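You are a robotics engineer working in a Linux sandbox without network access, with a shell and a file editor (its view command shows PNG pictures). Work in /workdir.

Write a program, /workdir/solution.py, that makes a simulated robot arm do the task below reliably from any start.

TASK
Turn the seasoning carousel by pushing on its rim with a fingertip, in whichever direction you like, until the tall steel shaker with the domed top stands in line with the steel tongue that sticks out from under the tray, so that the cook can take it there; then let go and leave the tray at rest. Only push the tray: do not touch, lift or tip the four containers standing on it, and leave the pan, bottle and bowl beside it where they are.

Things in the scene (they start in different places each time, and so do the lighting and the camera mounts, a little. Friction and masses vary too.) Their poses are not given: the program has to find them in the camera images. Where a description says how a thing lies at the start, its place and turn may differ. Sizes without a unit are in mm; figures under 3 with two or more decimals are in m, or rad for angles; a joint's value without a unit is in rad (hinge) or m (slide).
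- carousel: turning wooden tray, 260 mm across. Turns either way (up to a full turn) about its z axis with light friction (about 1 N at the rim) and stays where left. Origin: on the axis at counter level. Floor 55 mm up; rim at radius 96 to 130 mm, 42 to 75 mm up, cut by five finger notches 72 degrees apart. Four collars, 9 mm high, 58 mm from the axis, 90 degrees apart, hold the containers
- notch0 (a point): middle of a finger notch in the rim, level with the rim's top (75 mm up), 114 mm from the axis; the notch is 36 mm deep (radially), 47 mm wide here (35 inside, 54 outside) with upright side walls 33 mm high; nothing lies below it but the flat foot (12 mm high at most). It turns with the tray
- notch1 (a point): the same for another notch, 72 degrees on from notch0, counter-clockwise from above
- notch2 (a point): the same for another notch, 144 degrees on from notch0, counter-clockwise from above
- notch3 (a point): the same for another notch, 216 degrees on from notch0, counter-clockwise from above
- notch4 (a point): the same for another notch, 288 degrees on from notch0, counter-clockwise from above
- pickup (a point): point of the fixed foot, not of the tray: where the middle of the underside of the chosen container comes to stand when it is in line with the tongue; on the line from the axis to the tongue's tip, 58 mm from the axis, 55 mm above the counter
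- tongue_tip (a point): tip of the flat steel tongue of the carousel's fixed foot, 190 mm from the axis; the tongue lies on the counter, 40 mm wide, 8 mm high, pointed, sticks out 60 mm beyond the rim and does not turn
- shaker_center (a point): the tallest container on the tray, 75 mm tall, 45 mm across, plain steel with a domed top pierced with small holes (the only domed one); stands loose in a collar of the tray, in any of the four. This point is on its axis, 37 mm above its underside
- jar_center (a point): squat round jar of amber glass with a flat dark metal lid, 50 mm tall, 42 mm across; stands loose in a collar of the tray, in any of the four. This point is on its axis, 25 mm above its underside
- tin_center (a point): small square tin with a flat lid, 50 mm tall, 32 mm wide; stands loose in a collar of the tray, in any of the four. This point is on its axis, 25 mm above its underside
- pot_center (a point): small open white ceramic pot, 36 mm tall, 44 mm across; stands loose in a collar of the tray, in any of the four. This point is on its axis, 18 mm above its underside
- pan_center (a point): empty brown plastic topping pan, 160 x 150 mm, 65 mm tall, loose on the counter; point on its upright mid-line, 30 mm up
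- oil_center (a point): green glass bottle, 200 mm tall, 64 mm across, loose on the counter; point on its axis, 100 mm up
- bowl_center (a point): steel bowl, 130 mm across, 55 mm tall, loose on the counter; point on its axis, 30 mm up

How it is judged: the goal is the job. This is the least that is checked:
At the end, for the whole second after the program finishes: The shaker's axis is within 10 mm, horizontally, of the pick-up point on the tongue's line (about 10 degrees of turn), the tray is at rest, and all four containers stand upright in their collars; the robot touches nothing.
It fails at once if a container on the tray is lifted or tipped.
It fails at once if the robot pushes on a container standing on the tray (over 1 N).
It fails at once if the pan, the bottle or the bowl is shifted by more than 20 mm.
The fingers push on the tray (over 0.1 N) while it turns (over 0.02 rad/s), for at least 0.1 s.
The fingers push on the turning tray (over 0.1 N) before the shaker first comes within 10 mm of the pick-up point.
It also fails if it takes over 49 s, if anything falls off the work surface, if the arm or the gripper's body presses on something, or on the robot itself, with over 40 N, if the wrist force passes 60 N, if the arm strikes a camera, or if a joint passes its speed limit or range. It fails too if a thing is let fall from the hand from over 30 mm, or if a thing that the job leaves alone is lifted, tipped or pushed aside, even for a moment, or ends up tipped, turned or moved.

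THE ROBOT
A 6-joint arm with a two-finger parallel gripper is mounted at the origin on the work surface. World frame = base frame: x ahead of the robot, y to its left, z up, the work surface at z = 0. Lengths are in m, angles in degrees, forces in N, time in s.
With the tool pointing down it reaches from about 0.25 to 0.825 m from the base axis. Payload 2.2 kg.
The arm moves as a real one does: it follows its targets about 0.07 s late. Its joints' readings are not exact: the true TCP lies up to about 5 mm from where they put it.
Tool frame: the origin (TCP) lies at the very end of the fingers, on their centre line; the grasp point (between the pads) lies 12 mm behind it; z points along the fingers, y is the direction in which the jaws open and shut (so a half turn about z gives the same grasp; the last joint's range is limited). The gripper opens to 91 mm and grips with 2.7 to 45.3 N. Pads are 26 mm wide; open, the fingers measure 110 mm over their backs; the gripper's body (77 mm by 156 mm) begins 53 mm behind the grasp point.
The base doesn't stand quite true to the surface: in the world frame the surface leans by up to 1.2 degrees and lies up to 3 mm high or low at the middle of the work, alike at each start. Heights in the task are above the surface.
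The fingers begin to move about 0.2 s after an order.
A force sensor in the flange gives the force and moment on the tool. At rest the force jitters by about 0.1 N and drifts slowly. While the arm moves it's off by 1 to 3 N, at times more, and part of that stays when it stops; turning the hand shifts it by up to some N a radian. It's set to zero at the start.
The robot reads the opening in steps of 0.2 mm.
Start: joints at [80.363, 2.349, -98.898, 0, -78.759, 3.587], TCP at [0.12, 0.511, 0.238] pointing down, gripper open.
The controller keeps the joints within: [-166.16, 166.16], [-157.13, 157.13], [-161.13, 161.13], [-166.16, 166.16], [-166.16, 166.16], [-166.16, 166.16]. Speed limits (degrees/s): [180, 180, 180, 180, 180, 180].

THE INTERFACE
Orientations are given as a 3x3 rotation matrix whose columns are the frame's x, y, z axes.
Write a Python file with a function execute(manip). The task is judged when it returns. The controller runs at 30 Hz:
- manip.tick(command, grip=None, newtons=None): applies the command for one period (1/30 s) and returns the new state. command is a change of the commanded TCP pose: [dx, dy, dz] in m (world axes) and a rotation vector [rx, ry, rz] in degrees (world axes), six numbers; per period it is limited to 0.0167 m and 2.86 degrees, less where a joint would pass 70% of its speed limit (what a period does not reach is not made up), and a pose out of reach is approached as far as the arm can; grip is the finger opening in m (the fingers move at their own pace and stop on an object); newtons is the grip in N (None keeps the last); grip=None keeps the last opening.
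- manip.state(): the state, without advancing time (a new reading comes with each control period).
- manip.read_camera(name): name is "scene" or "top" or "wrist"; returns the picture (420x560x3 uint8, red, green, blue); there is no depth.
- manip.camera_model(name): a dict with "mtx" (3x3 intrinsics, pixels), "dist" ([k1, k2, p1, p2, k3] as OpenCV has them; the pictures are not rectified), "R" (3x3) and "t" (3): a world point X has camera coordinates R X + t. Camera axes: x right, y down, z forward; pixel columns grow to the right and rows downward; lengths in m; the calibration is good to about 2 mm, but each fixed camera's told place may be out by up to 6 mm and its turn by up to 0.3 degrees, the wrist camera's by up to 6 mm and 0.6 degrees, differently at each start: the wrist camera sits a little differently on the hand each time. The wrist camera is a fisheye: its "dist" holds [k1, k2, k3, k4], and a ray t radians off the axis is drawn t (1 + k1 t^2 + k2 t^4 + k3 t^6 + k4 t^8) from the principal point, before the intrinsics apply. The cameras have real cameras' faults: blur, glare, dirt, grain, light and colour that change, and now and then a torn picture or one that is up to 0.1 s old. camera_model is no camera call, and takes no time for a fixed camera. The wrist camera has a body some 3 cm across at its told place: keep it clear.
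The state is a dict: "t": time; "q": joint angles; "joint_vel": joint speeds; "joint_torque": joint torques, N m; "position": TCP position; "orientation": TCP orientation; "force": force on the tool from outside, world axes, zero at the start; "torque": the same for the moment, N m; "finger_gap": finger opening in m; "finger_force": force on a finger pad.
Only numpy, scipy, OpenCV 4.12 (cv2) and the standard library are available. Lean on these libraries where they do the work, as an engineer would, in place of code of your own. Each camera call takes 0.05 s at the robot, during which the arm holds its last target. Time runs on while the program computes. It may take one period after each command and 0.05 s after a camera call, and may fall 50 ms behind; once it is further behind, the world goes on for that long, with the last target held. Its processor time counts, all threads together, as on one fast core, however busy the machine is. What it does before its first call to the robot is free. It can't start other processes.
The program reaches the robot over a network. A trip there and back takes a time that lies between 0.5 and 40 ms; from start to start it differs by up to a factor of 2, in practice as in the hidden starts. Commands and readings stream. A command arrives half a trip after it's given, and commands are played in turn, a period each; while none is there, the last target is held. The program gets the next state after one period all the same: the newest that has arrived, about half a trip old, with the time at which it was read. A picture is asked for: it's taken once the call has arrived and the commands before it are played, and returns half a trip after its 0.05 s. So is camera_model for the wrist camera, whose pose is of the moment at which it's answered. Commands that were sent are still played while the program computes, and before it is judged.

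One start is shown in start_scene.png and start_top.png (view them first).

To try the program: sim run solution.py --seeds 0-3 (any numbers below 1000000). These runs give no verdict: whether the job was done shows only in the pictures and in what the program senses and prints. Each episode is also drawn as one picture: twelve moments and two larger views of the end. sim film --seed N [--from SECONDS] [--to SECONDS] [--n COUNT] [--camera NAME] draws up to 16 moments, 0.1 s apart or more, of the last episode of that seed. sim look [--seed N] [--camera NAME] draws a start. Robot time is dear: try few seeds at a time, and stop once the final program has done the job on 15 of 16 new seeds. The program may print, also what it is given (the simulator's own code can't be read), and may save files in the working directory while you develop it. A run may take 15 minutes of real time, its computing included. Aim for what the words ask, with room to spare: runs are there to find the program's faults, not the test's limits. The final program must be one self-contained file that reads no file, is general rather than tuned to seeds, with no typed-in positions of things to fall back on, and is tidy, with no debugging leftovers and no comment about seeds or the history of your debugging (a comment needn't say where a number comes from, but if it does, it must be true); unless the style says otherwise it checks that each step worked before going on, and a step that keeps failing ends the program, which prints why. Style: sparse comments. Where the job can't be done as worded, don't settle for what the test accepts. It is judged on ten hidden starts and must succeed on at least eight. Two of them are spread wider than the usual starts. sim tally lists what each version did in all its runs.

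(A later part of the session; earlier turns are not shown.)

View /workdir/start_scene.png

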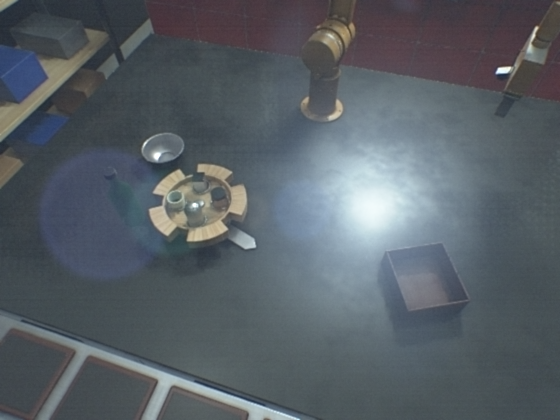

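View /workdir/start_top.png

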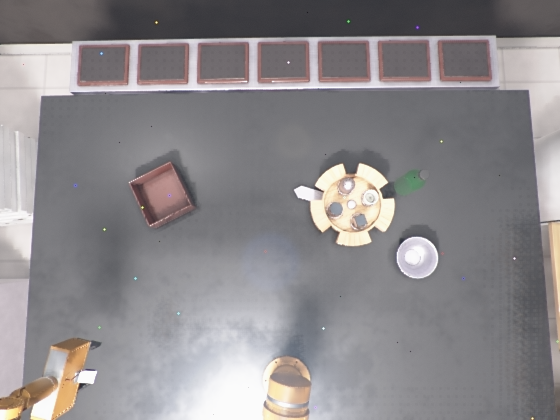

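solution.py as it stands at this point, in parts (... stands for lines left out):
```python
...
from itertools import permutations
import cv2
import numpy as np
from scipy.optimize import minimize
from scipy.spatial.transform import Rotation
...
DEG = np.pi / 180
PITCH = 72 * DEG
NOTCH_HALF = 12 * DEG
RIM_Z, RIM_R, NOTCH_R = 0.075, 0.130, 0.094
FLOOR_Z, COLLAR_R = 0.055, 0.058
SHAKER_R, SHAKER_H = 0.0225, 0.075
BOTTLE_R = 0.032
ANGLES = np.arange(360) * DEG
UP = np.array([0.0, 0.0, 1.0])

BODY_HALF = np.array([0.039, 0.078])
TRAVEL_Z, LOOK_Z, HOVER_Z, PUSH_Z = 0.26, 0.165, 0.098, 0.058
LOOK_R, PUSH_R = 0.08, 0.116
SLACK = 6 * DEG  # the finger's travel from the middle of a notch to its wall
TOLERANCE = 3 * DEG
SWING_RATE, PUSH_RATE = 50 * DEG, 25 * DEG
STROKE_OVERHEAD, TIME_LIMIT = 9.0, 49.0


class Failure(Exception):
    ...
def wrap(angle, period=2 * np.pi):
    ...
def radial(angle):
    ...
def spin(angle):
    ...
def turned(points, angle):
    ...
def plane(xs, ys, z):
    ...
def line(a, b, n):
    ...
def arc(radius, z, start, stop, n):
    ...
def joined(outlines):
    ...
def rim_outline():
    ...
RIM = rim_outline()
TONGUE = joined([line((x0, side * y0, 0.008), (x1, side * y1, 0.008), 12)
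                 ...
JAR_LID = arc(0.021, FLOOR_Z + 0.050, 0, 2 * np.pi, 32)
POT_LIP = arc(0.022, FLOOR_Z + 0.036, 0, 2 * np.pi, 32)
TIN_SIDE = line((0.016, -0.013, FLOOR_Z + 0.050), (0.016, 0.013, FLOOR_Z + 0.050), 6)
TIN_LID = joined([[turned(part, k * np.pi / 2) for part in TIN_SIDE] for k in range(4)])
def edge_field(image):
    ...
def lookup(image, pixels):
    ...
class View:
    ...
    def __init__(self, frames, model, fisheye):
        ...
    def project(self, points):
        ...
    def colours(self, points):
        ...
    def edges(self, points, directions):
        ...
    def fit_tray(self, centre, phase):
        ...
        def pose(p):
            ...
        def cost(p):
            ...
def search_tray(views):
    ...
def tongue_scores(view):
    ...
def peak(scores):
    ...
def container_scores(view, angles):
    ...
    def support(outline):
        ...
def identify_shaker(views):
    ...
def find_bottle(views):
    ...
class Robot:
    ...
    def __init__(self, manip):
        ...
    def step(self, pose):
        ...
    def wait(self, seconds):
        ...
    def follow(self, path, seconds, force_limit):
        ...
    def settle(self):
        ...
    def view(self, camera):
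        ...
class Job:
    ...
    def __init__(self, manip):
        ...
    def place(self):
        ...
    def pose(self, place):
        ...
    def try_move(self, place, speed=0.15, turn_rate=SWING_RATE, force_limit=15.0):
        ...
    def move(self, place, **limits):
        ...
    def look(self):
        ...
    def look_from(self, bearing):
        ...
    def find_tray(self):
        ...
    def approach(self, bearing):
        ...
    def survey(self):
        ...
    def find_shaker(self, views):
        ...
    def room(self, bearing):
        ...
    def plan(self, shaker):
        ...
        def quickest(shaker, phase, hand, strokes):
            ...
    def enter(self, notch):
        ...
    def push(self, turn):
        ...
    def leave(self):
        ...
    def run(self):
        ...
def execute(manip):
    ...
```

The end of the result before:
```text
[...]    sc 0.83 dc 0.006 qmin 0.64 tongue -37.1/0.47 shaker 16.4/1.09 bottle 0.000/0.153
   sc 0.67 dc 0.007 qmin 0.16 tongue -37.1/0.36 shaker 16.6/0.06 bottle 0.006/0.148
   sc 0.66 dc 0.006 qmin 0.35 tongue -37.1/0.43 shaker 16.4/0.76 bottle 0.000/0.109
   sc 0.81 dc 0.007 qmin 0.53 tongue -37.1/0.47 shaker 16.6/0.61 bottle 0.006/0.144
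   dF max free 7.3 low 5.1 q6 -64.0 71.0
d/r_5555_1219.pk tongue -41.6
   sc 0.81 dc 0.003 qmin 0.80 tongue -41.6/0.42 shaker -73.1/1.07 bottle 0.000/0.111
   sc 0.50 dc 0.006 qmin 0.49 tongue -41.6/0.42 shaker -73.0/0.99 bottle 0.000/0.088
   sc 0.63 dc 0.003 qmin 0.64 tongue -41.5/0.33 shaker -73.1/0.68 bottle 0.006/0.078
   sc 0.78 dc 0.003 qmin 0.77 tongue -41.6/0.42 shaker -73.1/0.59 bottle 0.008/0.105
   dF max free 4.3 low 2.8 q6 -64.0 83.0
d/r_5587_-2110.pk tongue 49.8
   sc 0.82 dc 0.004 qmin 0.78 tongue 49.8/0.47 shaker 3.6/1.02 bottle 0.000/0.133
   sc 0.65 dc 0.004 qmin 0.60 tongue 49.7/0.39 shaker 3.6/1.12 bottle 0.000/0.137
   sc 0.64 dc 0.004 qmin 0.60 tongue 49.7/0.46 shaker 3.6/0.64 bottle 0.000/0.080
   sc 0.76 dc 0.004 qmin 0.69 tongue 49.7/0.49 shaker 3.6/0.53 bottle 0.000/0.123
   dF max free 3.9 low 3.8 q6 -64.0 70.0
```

```bash
cd /workdir; python3 - <<'E'
import pickle,glob,numpy as np
for f in sorted(glob.glob('d/r_*')):
  o=pickle.load(open(f,'rb')); S=np.array(o['states']); z=S[:,3]-o['c'][2]
  i=np.where((z<.0899)&(np.gradient(z)<0))[0]; F=S[i[0]-1:i[-1]+1,8:11]
  print(max(np.linalg.norm(F[k]-F[max(k-14,0)]) for k in range(len(F))).round(1), 'track err mm',(np.linalg.norm(S[i[-1]+8,1:3]-S[i[-1]+8,5:7])*1000).round(1), 'z',((S[i[-1]+8,7]-S[i[-1]+8,3])*1000).round(1))
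E
sed -n '/^class Robot/,$p' solution.py; python3 -m pyflakes solution.py
```

```text
1.3 track err mm 0.4 z 0.8
1.2 track err mm 0.4 z 0.8
1.1 track err mm 0.6 z 0.8
1.6 track err mm 0.3 z 0.7
1.5 track err mm 0.5 z 0.8
1.6 track err mm 0.4 z 0.8
class Robot:
    """Keeps the hand pointing down; a pose is (x, y, z, yaw), the yaw being that of the camera's side."""

    def __init__(self, manip):
        self.manip = manip
        self.state = manip.state()
        side = self.state["orientation"][:, 0]
        self.target = np.r_[self.state["position"], np.arctan2(side[1], side[0])]

    def step(self, pose):
        change = pose - self.target
        self.state = self.manip.tick(np.r_[change[:3], 0, 0, change[3] / DEG], grip=0.0)
        self.target = pose

    def wait(self, seconds):
        for _ in range(round(30 * seconds)):
            self.step(self.target)

    def follow(self, path, seconds, force_limit):
        """Run along path(0..1); on a sudden force, step back along it and return False."""
        poses, forces = [self.target], [self.state["force"]]
        for share in (1 - np.cos(np.linspace(0, np.pi, int(30 * seconds) + 2)[1:])) / 2:
            self.step(path(share))
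            poses.append(self.target)
            forces.append(self.state["force"])
            # The sensor drifts as the hand turns, so only the change over half a second counts.
            if np.linalg.norm(forces[-1] - forces[-15:][0]) > force_limit:
                for pose in poses[::-1][:15]:
                    self.step(pose)
                return False
        return True

    def settle(self):
        self.wait(0.3)
        if np.linalg.norm(self.state["position"] - self.target[:3]) > 0.008:
            raise Failure("the arm did not get to where it was sent")

    def view(self, camera):
        frames = [self.manip.read_camera(camera) for _ in range(3)]
        return View(frames, self.manip.camera_model(camera), camera == "wrist")


class Job:
    """Places around the tray are (bearing, radius, height), the wrist camera facing the axis."""

    def __init__(self, manip):
        self.robot = Robot(manip)
        self.centre = self.near_side = None
        self.phase = self.tongue = self.bottle = None
        self.camera_shift = np.zeros(3)
        self.seen_height = 0.0

    @property
    def place(self):
        x, y, z = self.robot.target[:3] - self.centre
        return np.array([self.robot.target[3] + np.pi, np.hypot(x, y), z])

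    def pose(self, place):
        bearing, radius, height = place
        return np.r_[self.centre + radius * radial(bearing) + height * UP, bearing - np.pi]

    def try_move(self, place, speed=0.15, turn_rate=SWING_RATE, force_limit=15.0):
        start, change = self.place, np.array(place) - self.place
        offset = self.robot.target - self.pose(start)
        seconds = max(abs(change[0]) / turn_rate, np.hypot(*change[1:]) / speed, 0.4)
        return self.robot.follow(lambda share: self.pose(start + share * change) + (1 - share) * offset,
                                 seconds, force_limit)

    def move(self, place, **limits):
        if not self.try_move(place, **limits):
            raise Failure("the hand met unexpected resistance")

    def look(self):
        self.robot.settle()
        expected = self.centre + spin(self.place[0]) @ self.camera_shift
        expected[2] = self.seen_height
        for _ in range(3):
            view = self.robot.view("wrist").fit_tray(expected, self.phase)
            if view.quality > 0.35:
                self.phase = view.phase
                return view
        raise Failure("the wrist camera cannot make out the tray's rim")

    def look_from(self, bearing):
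        self.move((bearing, LOOK_R, LOOK_Z))
        return self.look()

    def find_tray(self):
        for _ in range(4):
            views = [self.robot.view(camera) for camera in ("top", "scene")]
            score, self.centre, self.phase = search_tray(views)
            if score > 0.4:
                self.near_side = np.arctan2(self.centre[1], self.centre[0]) + np.pi
                return [view.fit_tray(self.centre, self.phase) for view in views]
            self.robot.wait(0.3)
        raise Failure("cannot find the carousel")

    def approach(self, bearing):
        start = self.robot.target
        change = self.pose((bearing, LOOK_R, TRAVEL_Z)) - start
        seconds = max(np.linalg.norm(change[:3]) / 0.25, abs(change[3]) / (45 * DEG), 0.5)
        if not self.robot.follow(lambda share: start + share * change, seconds, 20.0):
            raise Failure("the hand met something on its way to the carousel")

    def survey(self):
        """Locate the tray, the tongue and the bottle; returns the wrist views."""
        fixed = self.find_tray()
        bearings = self.near_side + np.array([60, 0, -60]) * DEG
        self.approach(bearings[0])
        close = [self.look_from(bearing) for bearing in bearings]

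        # The wrist camera's mounting error turns with the hand; the tray's centre does not.
        design = np.vstack([np.hstack([np.eye(2), spin(bearing)[:2, :2]]) for bearing in bearings])
        seen = np.concatenate([view.centre[:2] for view in close])
        solution = np.linalg.lstsq(design, seen, rcond=None)[0]
        if np.abs(design @ solution - seen).max() > 0.003:
            raise Failure("the wrist views disagree on where the tray is")
        self.seen_height = np.mean([view.centre[2] for view in close])
        # The height seen is partly the counter's and partly the camera's own error.
        self.centre = np.r_[solution[:2], self.seen_height / 2]
        self.camera_shift = np.r_[solution[2:], 0]

        usable = [view for view in fixed if view.quality > 0.3] + close
        self.tongue, _, lead = peak(np.mean([tongue_scores(view) for view in usable], axis=0))
        if lead < 0.08:
            raise Failure("cannot tell where the tongue points")
        self.bottle = find_bottle(fixed + [close[1]])
        return close

    def find_shaker(self, views):
        for attempt in range(4):
            if attempt:
                towards_base = np.copysign(40 * DEG, self.near_side - self.place[0])
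                views = views + [self.look_from(self.place[0] + towards_base)]
            angle, lead = identify_shaker(views)
            if lead > (0.35 if len(views) < 3 else 0.2):
                return angle
        raise Failure("cannot tell which container is the shaker")

    def room(self, bearing):
        """The least of the margins to the bottle, the reach and the last joint's range, in m."""
        tip = self.pose((bearing, PUSH_R, 0))[:3]
        bottle = np.abs(spin(bearing).T @ (self.bottle - tip))[:2]
        reach = np.hypot(tip[0], tip[1])
        wrist = bearing - self.near_side - wrap(np.arctan2(tip[1], tip[0]) + np.pi - self.near_side)
        return min(np.linalg.norm(np.maximum(bottle - BODY_HALF, 0)) - BOTTLE_R - 0.03,
                   reach - 0.27, 0.80 - reach, (150 * DEG - abs(wrist)) * PUSH_R)

    def plan(self, shaker):
        """The quickest way in up to three strokes: its time, and its first stroke's notch and turn."""
        bearings = self.near_side + ANGLES - np.pi
        rooms = [self.room(bearing) for bearing in bearings]

        def quickest(shaker, phase, hand, strokes):
            shortest = wrap(self.tongue - shaker)
            options = [(np.inf, None, None)]
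            for notch in self.near_side + wrap(phase + np.arange(5) * PITCH - self.near_side):
                if abs(wrap(notch - shaker)) < 50 * DEG:
                    continue  # the gripper's body comes lower than the shaker's top
                for turn in (shortest, shortest - np.copysign(2 * np.pi, shortest)):
                    travel = np.linspace(0, turn, 60)
                    swept = notch + travel + np.sign(travel) * SLACK
                    margins = np.minimum.accumulate(np.interp(swept, bearings, rooms))
                    last = np.count_nonzero(margins > 0) - 1
                    if last < 1:
                        continue
                    part = travel[last]
                    seconds = STROKE_OVERHEAD + abs(notch - hand) / SWING_RATE + abs(part) / PUSH_RATE
                    if last == len(travel) - 1:
                        options.append((seconds + 25 * max(0.06 - margins[last], 0), notch, part))
                    elif strokes > 1:
                        rest = quickest(shaker + part, phase + part, notch + part, strokes - 1)[0]
                        options.append((seconds + rest, notch, part))
            return min(options, key=lambda option: option[0])

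        seconds, notch, turn = quickest(shaker, self.phase, self.place[0], 3)
        if notch is None:
            raise Failure("no notch can be pushed with the hand clear of the shaker and the bottle")
        return seconds, notch, turn

    def enter(self, notch):
        """Lower the closed fingers into the notch, aiming afresh from just above it."""
        self.move((notch, PUSH_R, LOOK_Z))
        for _ in range(2):
            self.move((notch, PUSH_R, HOVER_Z))
            view = self.look()
            self.centre[:2] = (view.centre - spin(notch) @ self.camera_shift)[:2]
            notch += wrap(self.phase - notch, PITCH)
            self.move((notch, PUSH_R, HOVER_Z - 0.008))
            if self.try_move((notch, PUSH_R, PUSH_Z), speed=0.022, force_limit=6.0):
                self.robot.settle()
                return
        raise Failure("the fingers do not go into the notch")

    def push(self, turn):
        """Sweep nearly all the way, then close the rest on the tray's measured angle."""
        way, goal = np.sign(turn), self.phase + turn
        if not self.try_move(self.place + (way * SLACK, 0, 0), turn_rate=10 * DEG, force_limit=10.0):
            return False
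        advance = way * max(abs(turn) - 5 * DEG, 0)
        for _ in range(4):
            start = self.place
            free = self.try_move(start + (advance, 0, 0), turn_rate=PUSH_RATE, force_limit=10.0)
            self.phase += self.place[0] - start[0]
            self.look()
            advance = goal - self.phase
            if way * advance < 0.7 * DEG:
                return True
            if not free or abs(advance) > 12 * DEG:
                break
        return False

    def leave(self):
        off_wall = np.clip(wrap(self.phase - self.place[0], PITCH), -SLACK, SLACK)
        self.move(self.place + (off_wall, 0, 0))
        self.move((self.place[0], PUSH_R, LOOK_Z), speed=0.1)

    def run(self):
        shaker = self.find_shaker(self.survey())
        failed_pushes = 0
        while abs(error := wrap(shaker - self.tongue)) > TOLERANCE:
            seconds, notch, turn = self.plan(shaker)
            if failed_pushes == 2:
                raise Failure("the tray does not follow the finger")
            if self.robot.state["t"] + seconds > TIME_LIMIT:
                raise Failure(f"out of time with the shaker {error / DEG:.0f} degrees from the tongue's line")
            print(f"turning by {turn / DEG:.1f} degrees with the notch at {wrap(notch) / DEG:.0f}")
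            self.enter(notch)
            try:
                failed_pushes += not self.push(turn)
            finally:
                self.leave()
            shaker = self.find_shaker([self.look_from(self.place[0])])
        before = self.phase
        if abs(self.look().phase - before) > DEG:
            raise Failure("the tray is still turning")
        print(f"done: the shaker is {error / DEG:.1f} degrees from the tongue's line")


def execute(manip):
    try:
        Job(manip).run()
    except Failure as reason:
        print(f"stopped: {reason}")
```

```bash
cd /workdir; python3 - <<'E'
s=open('solution.py').read()
def rep(a,b):
    global s
    assert s.count(a)==1,a
    s=s.replace(a,b)
rep('''        self.state = manip.state()
        side = self.state["orientation"][:, 0]
        self.target = np.r_[self.state["position"], np.arctan2(side[1], side[0])]
''','''        self.state = manip.state()
        self.target = self.measured()

    def measured(self):
        side = self.state["orientation"][:, 0]
        return np.r_[self.state["position"], np.arctan2(side[1], side[0])]
''')
rep('''        self.wait(0.3)
        if np.linalg.norm(self.state["position"] - self.target[:3]) > 0.008:
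            raise Failure("the arm did not get to where it was sent")
''','''        """Come to rest at the target, making up for any motion that the controller cut short."""
        for _ in range(3):
            self.wait(0.3)
            miss = self.target - self.measured()
            miss[3] = wrap(miss[3])
            if np.linalg.norm(miss[:3]) < 0.007 and abs(miss[3]) < 3 * DEG:
                return
            start = self.target = self.target - miss
            if not self.follow(lambda share: start + share * miss, 1.0, 10.0):
                break
        raise Failure("the arm does not get to where it is sent")
''')
rep('''    def look_from(self, bearing):
        self.move((bearing, LOOK_R, LOOK_Z))''','''    def look_from(self, bearing, radius=LOOK_R):
        self.move((bearing, radius, LOOK_Z))''')
rep("LOOK_R, PUSH_R = 0.08, 0.116","PUSH_R, LOOK_R = 0.116, 0.08\nSECOND_LOOK_R = 0.13  # moves the camera, and with it the glare")
rep("view.quality > 0.35","view.quality > 0.3")
rep('''    def survey(self):
        """Locate the tray, the tongue and the bottle; returns the wrist views."""
        fixed = self.find_tray()
        bearings = self.near_side + np.array([60, 0, -60]) * DEG
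        self.approach(bearings[0])
        close = [self.look_from(bearing) for bearing in bearings]
''','''    def survey(self, fixed, bearings, radius):
        """Locate the tray, the tongue and the bottle; returns the wrist views."""
        close = [self.look_from(bearing, radius) for bearing in bearings]
''')
rep("self.look_from(self.place[0] + towards_base)","self.look_from(self.place[0] + towards_base, SECOND_LOOK_R)")
rep('''        shaker = self.find_shaker(self.survey())
''','''        fixed = self.find_tray()
        bearings = self.near_side + np.array([60, 0, -60]) * DEG
        self.approach(bearings[0])
        try:
            views = self.survey(fixed, bearings, LOOK_R)
        except Failure as reason:
            print(f"looking again: {reason}")
            views = self.survey(fixed, bearings[::-1], SECOND_LOOK_R)
        shaker = self.find_shaker(views)
''')
open('solution.py','w').write(s)
E
sim run solution.py --seeds 1000-1003
```

```text
seed 1000: ran (22.12 s, 1.94 s of it while the program computed)
  peaks (forces smoothed over 0.04 s; joint_speed as a share of its limit): {'wrist_N': 2.18, 'joint_speed': 0.49}
  printed:
    turning by -54.7 degrees with the notch at 179
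    done: the shaker is -0.4 degrees from the tongue's line
seed 1001: ran (25.67 s, 1.88 s of it while the program computed)
  peaks (forces smoothed over 0.04 s; joint_speed as a share of its limit): {'wrist_N': 1.88, 'joint_speed': 0.49}
  printed:
    turning by 150.4 degrees with the notch at 138
    done: the shaker is 0.2 degrees from the tongue's line
seed 1002: ran (27.82 s, 1.93 s of it while the program computed)
  peaks (forces smoothed over 0.04 s; joint_speed as a share of its limit): {'wrist_N': 1.95, 'joint_speed': 0.52}
  printed:
    turning by -138.2 degrees with the notch at -84
    done: the shaker is -0.2 degrees from the tongue's line
seed 1003: ran (24.76 s, 1.97 s of it while the program computed)
  peaks (forces smoothed over 0.04 s; joint_speed as a share of its limit): {'wrist_N': 1.94, 'joint_speed': 0.49}
  printed:
    turning by 131.2 degrees with the notch at 124
    done: the shaker is 0.4 degrees from the tongue's line
seed 1000 drawn, picture: /workdir/pics/film_16_1000.png
seed 1001 drawn, picture: /workdir/pics/film_16_1001.png
seed 1002 drawn, picture: /workdir/pics/film_16_1002.png
seed 1003 drawn, picture: /workdir/pics/film_16_1003.png
4 run
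```

```bash
cd /workdir; sim run solution.py --seeds 1004-1009 | grep -v drawn
```

View /workdir/pics/film_16_1002.png

```text
seed 1004: ran (26.97 s, 1.98 s of it while the program computed)
  peaks (forces smoothed over 0.04 s; joint_speed as a share of its limit): {'wrist_N': 1.98, 'joint_speed': 0.53}
  printed:
    turning by -137.1 degrees with the notch at -138
    done: the shaker is -0.6 degrees from the tongue's line
seed 1005: ran (26.77 s, 1.95 s of it while the program computed)
  peaks (forces smoothed over 0.04 s; joint_speed as a share of its limit): {'wrist_N': 2.07, 'joint_speed': 0.53}
  printed:
    turning by -138.5 degrees with the notch at -124
    done: the shaker is -0.5 degrees from the tongue's line
seed 1006: ran (26.85 s, 1.96 s of it while the program computed)
  peaks (forces smoothed over 0.04 s; joint_speed as a share of its limit): {'wrist_N': 1.93, 'joint_speed': 0.53}
  printed:
    turning by -145.4 degrees with the notch at -147
    done: the shaker is -0.5 degrees from the tongue's line
seed 1007: ran (25.99 s, 2.01 s of it while the program computed)
  peaks (forces smoothed over 0.04 s; joint_speed as a share of its limit): {'wrist_N': 2.07, 'joint_speed': 0.5}
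  printed:
    turning by 146.8 degrees with the notch at 77
    done: the shaker is 0.4 degrees from the tongue's line
seed 1008: ran (25.37 s, 1.99 s of it while the program computed)
  peaks (forces smoothed over 0.04 s; joint_speed as a share of its limit): {'wrist_N': 2.0, 'joint_speed': 0.5}
  printed:
    turning by 153.5 degrees with the notch at 146
    done: the shaker is 0.2 degrees from the tongue's line
seed 1009: ran (27.15 s, 1.9 s of it while the program computed)
  peaks (forces smoothed over 0.04 s; joint_speed as a share of its limit): {'wrist_N': 1.98, 'joint_speed': 0.54}
  printed:
    turning by -144.6 degrees with the notch at -104
    done: the shaker is -0.3 degrees from the tongue's line
6 run
```

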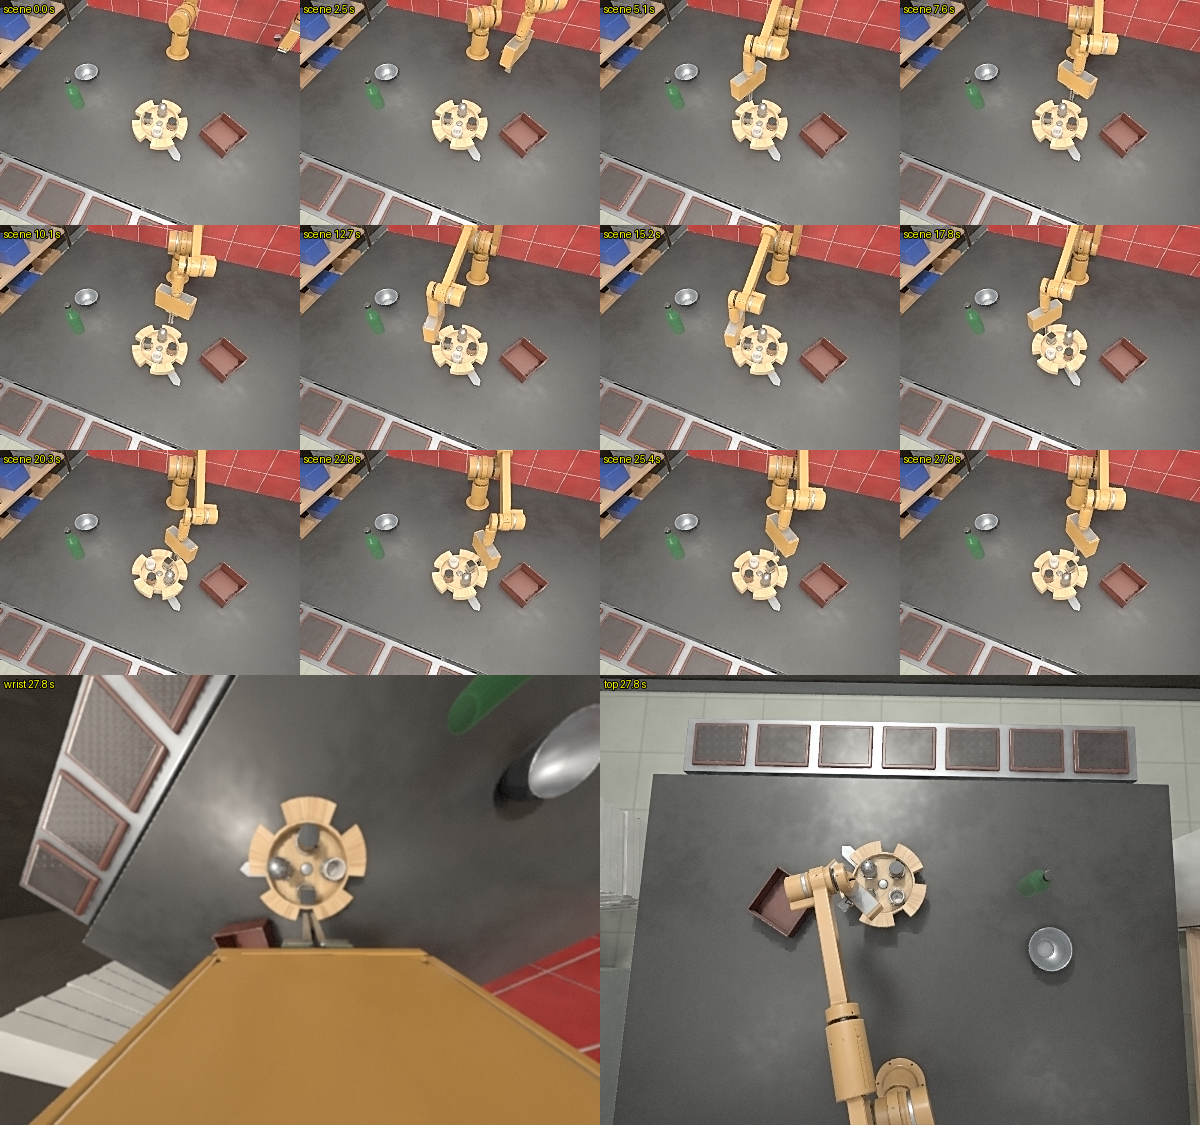

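```bash
cd /workdir; sim run solution.py --seeds 1010-1015 | grep -v drawn; python3 - <<'E'
import cv2,numpy as np,glob
A=[];B=[]
for s in range(1000,1016):
    im=cv2.imread(sorted(glob.glob('pics/film_*_%d.png'%s))[-1])
    A.append(cv2.putText(cv2.resize(im[775:955,215:395],None,fx=2.5,fy=2.5,interpolation=cv2.INTER_CUBIC),str(s),(5,25),0,.8,(0,0,255),2))
    B.append(cv2.putText(cv2.resize(np.hstack([im[40:200,20:290],im[490:650,920:1190]]),None,fx=.9,fy=.9),str(s),(5,20),0,.6,(0,255,255),2))
cv2.imwrite('m.png',np.vstack([np.hstack(A[i:i+4]) for i in range(0,16,4)]))
cv2.imwrite('m2.png',np.vstack([np.hstack(B[i:i+2]) for i in range(0,16,2)]))
E
sim tally
```

View /workdir/m.png

View /workdir/m2.png

```text
seed 1010: ran (21.67 s, 1.93 s of it while the program computed)
  peaks (forces smoothed over 0.04 s; joint_speed as a share of its limit): {'wrist_N': 2.03, 'joint_speed': 0.49}
  printed:
    turning by 42.6 degrees with the notch at 93
    done: the shaker is 0.4 degrees from the tongue's line
seed 1011: ran (28.04 s, 1.92 s of it while the program computed)
  peaks (forces smoothed over 0.04 s; joint_speed as a share of its limit): {'wrist_N': 1.93, 'joint_speed': 0.54}
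  printed:
    turning by -153.2 degrees with the notch at -91
    done: the shaker is -0.5 degrees from the tongue's line
seed 1012: ran (25.79 s, 2.01 s of it while the program computed)
  peaks (forces smoothed over 0.04 s; joint_speed as a share of its limit): {'wrist_N': 1.94, 'joint_speed': 0.49}
  printed:
    turning by 149.3 degrees with the notch at 131
    done: the shaker is 0.3 degrees from the tongue's line
seed 1013: ran (21.77 s, 2.03 s of it while the program computed)
  peaks (forces smoothed over 0.04 s; joint_speed as a share of its limit): {'wrist_N': 1.94, 'joint_speed': 0.5}
  printed:
    turning by 54.6 degrees with the notch at 142
    done: the shaker is 0.2 degrees from the tongue's line
seed 1014: ran (23.95 s, 1.89 s of it while the program computed)
  peaks (forces smoothed over 0.04 s; joint_speed as a share of its limit): {'wrist_N': 1.93, 'joint_speed': 0.53}
  printed:
    turning by -50.4 degrees with the notch at -113
    done: the shaker is -0.2 degrees from the tongue's line
seed 1015: ran (24.8 s, 1.93 s of it while the program computed)
  peaks (forces smoothed over 0.04 s; joint_speed as a share of its limit): {'wrist_N': 1.94, 'joint_speed': 0.5}
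  printed:
    turning by 127.9 degrees with the notch at 115
    done: the shaker is 0.3 degrees from the tongue's line
6 run
version 1, probe.py: 2 runs, on seeds 0-1; peak wrist force 0 N, highest fall 0 mm, largest shift of a thing to be left alone 0 mm
version 2, probe2.py: 4 runs, on seeds 9-12; peak wrist force 2 N, highest fall 0 mm, largest shift of a thing to be left alone 0 mm
version 3, dev.py: 3 runs, on seeds 0-2; peak wrist force 2 N, highest fall 0 mm, largest shift of a thing to be left alone 0 mm
version 4, dev.py: 3 runs, on seeds 31-32,45; peak wrist force 2 N, highest fall 0 mm, largest shift of a thing to be left alone 0 mm
version 5, solution.py as it stands: 16 runs, on seeds 1000-1015; peak wrist force 2 N, highest fall 0 mm, largest shift of a thing to be left alone 0 mm
```

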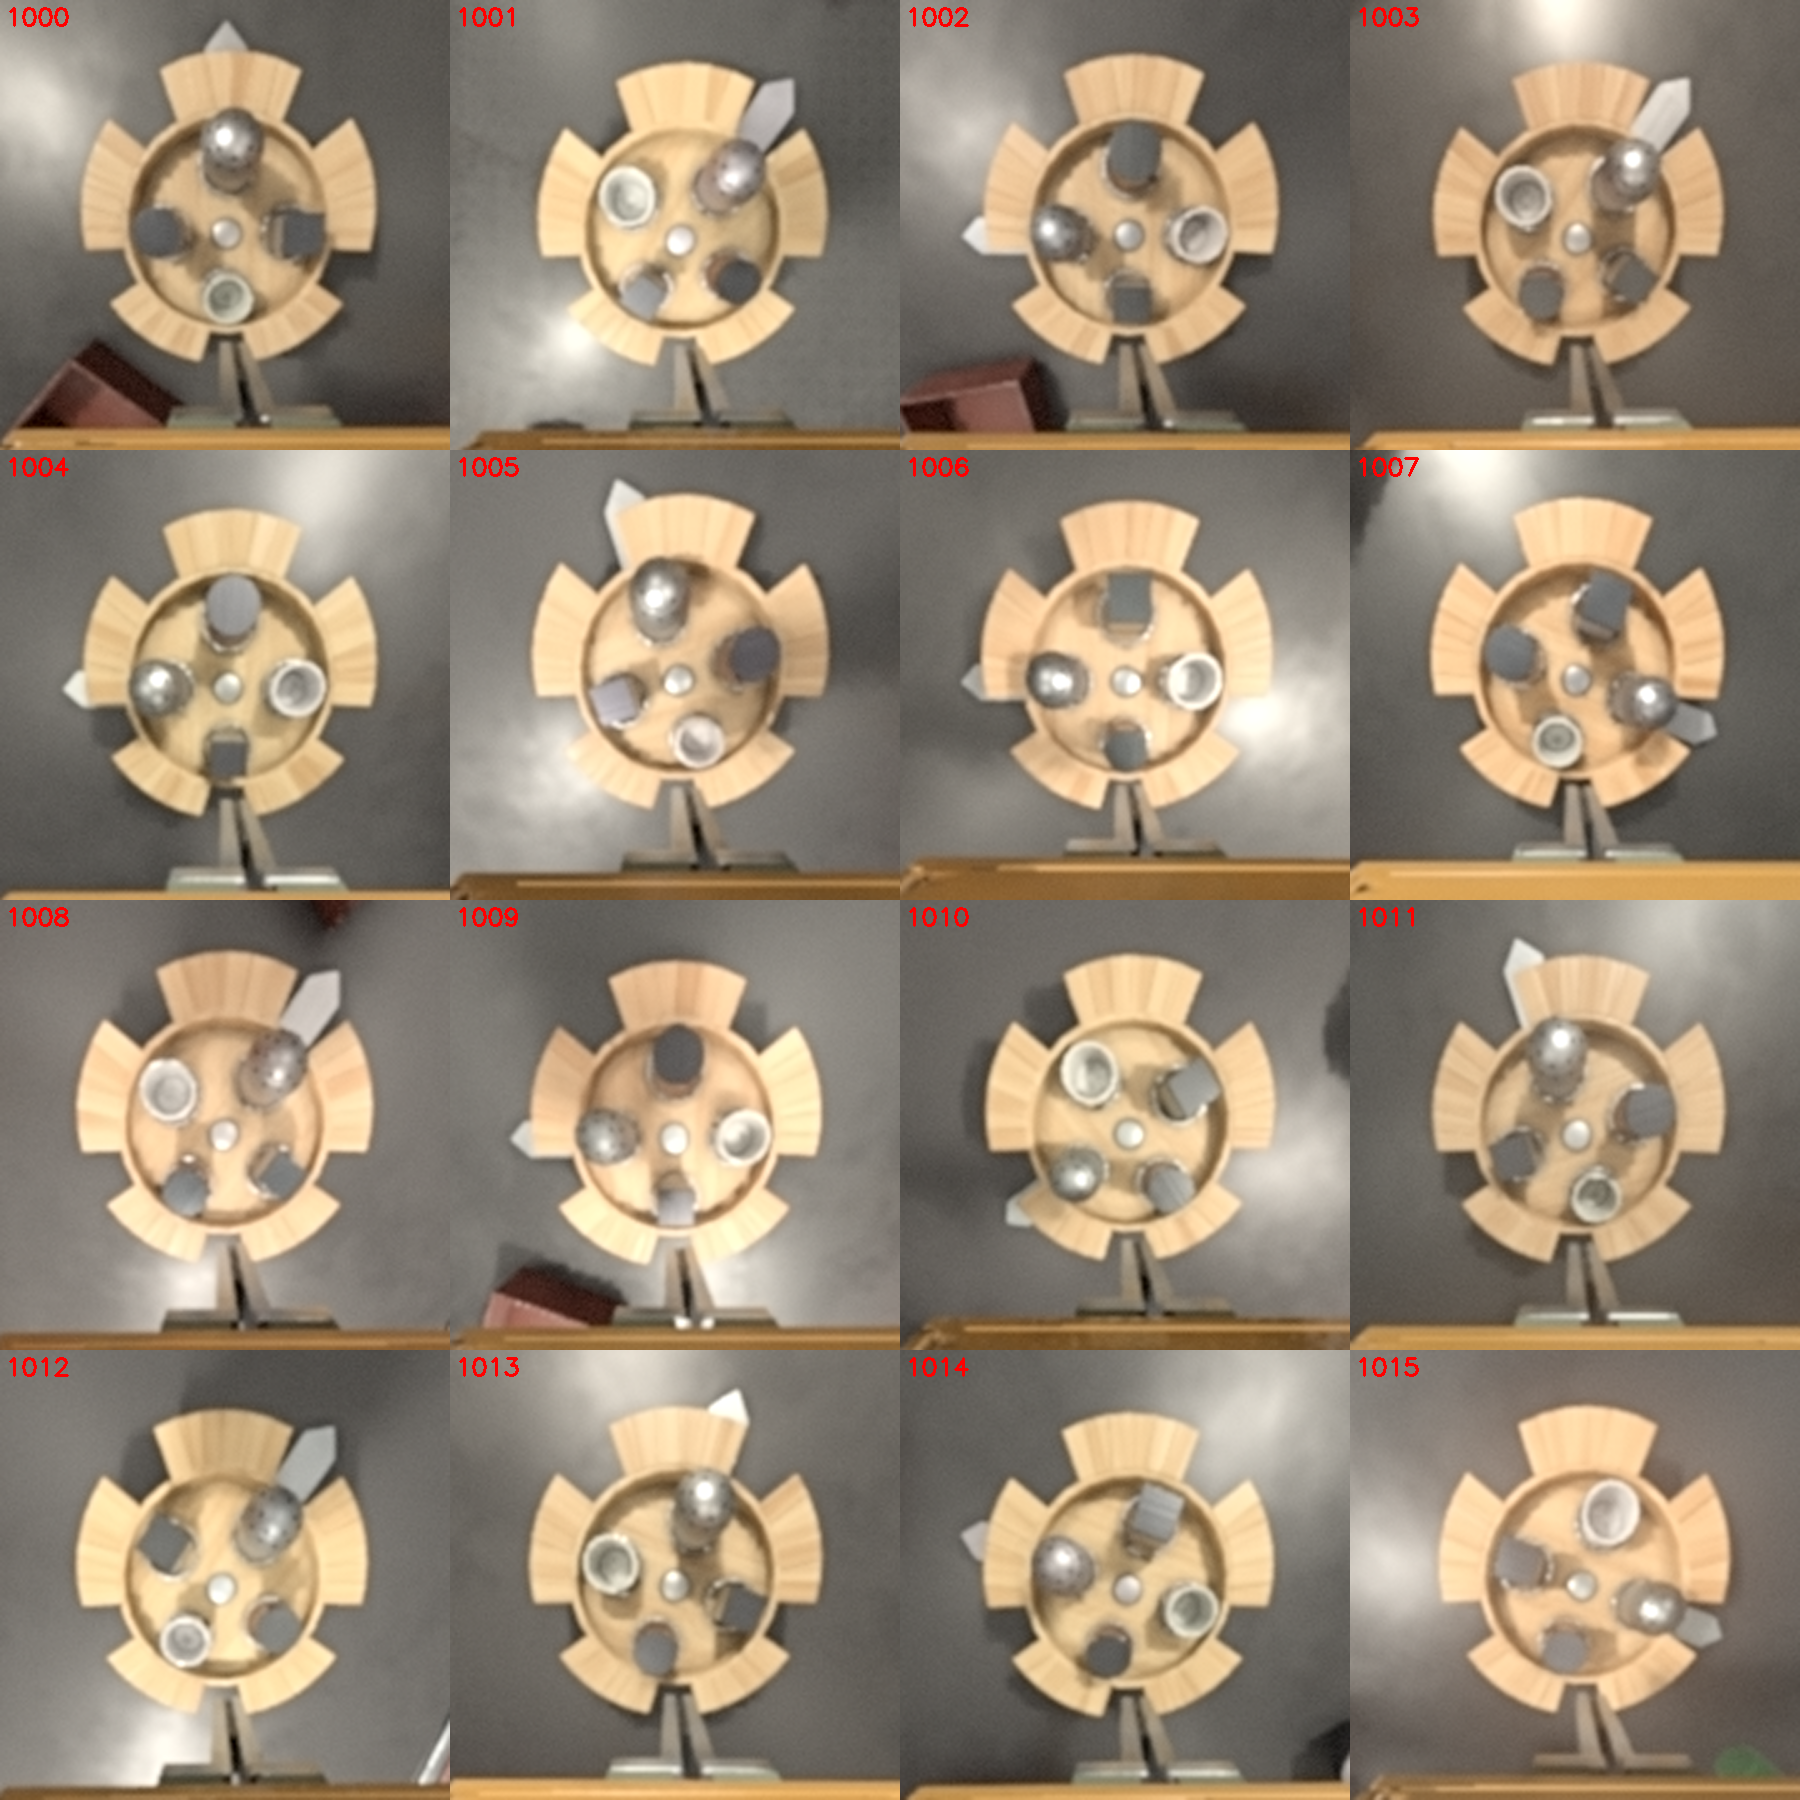

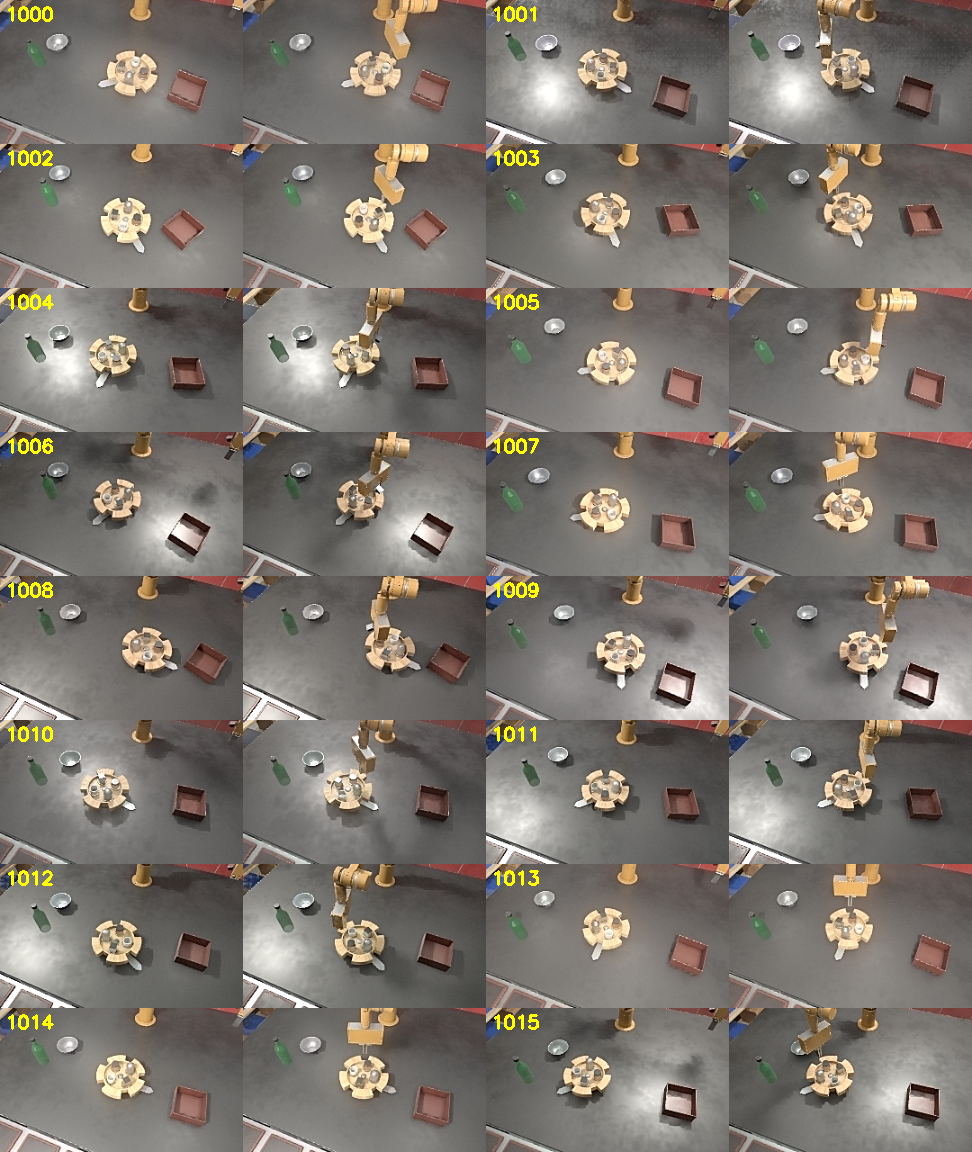

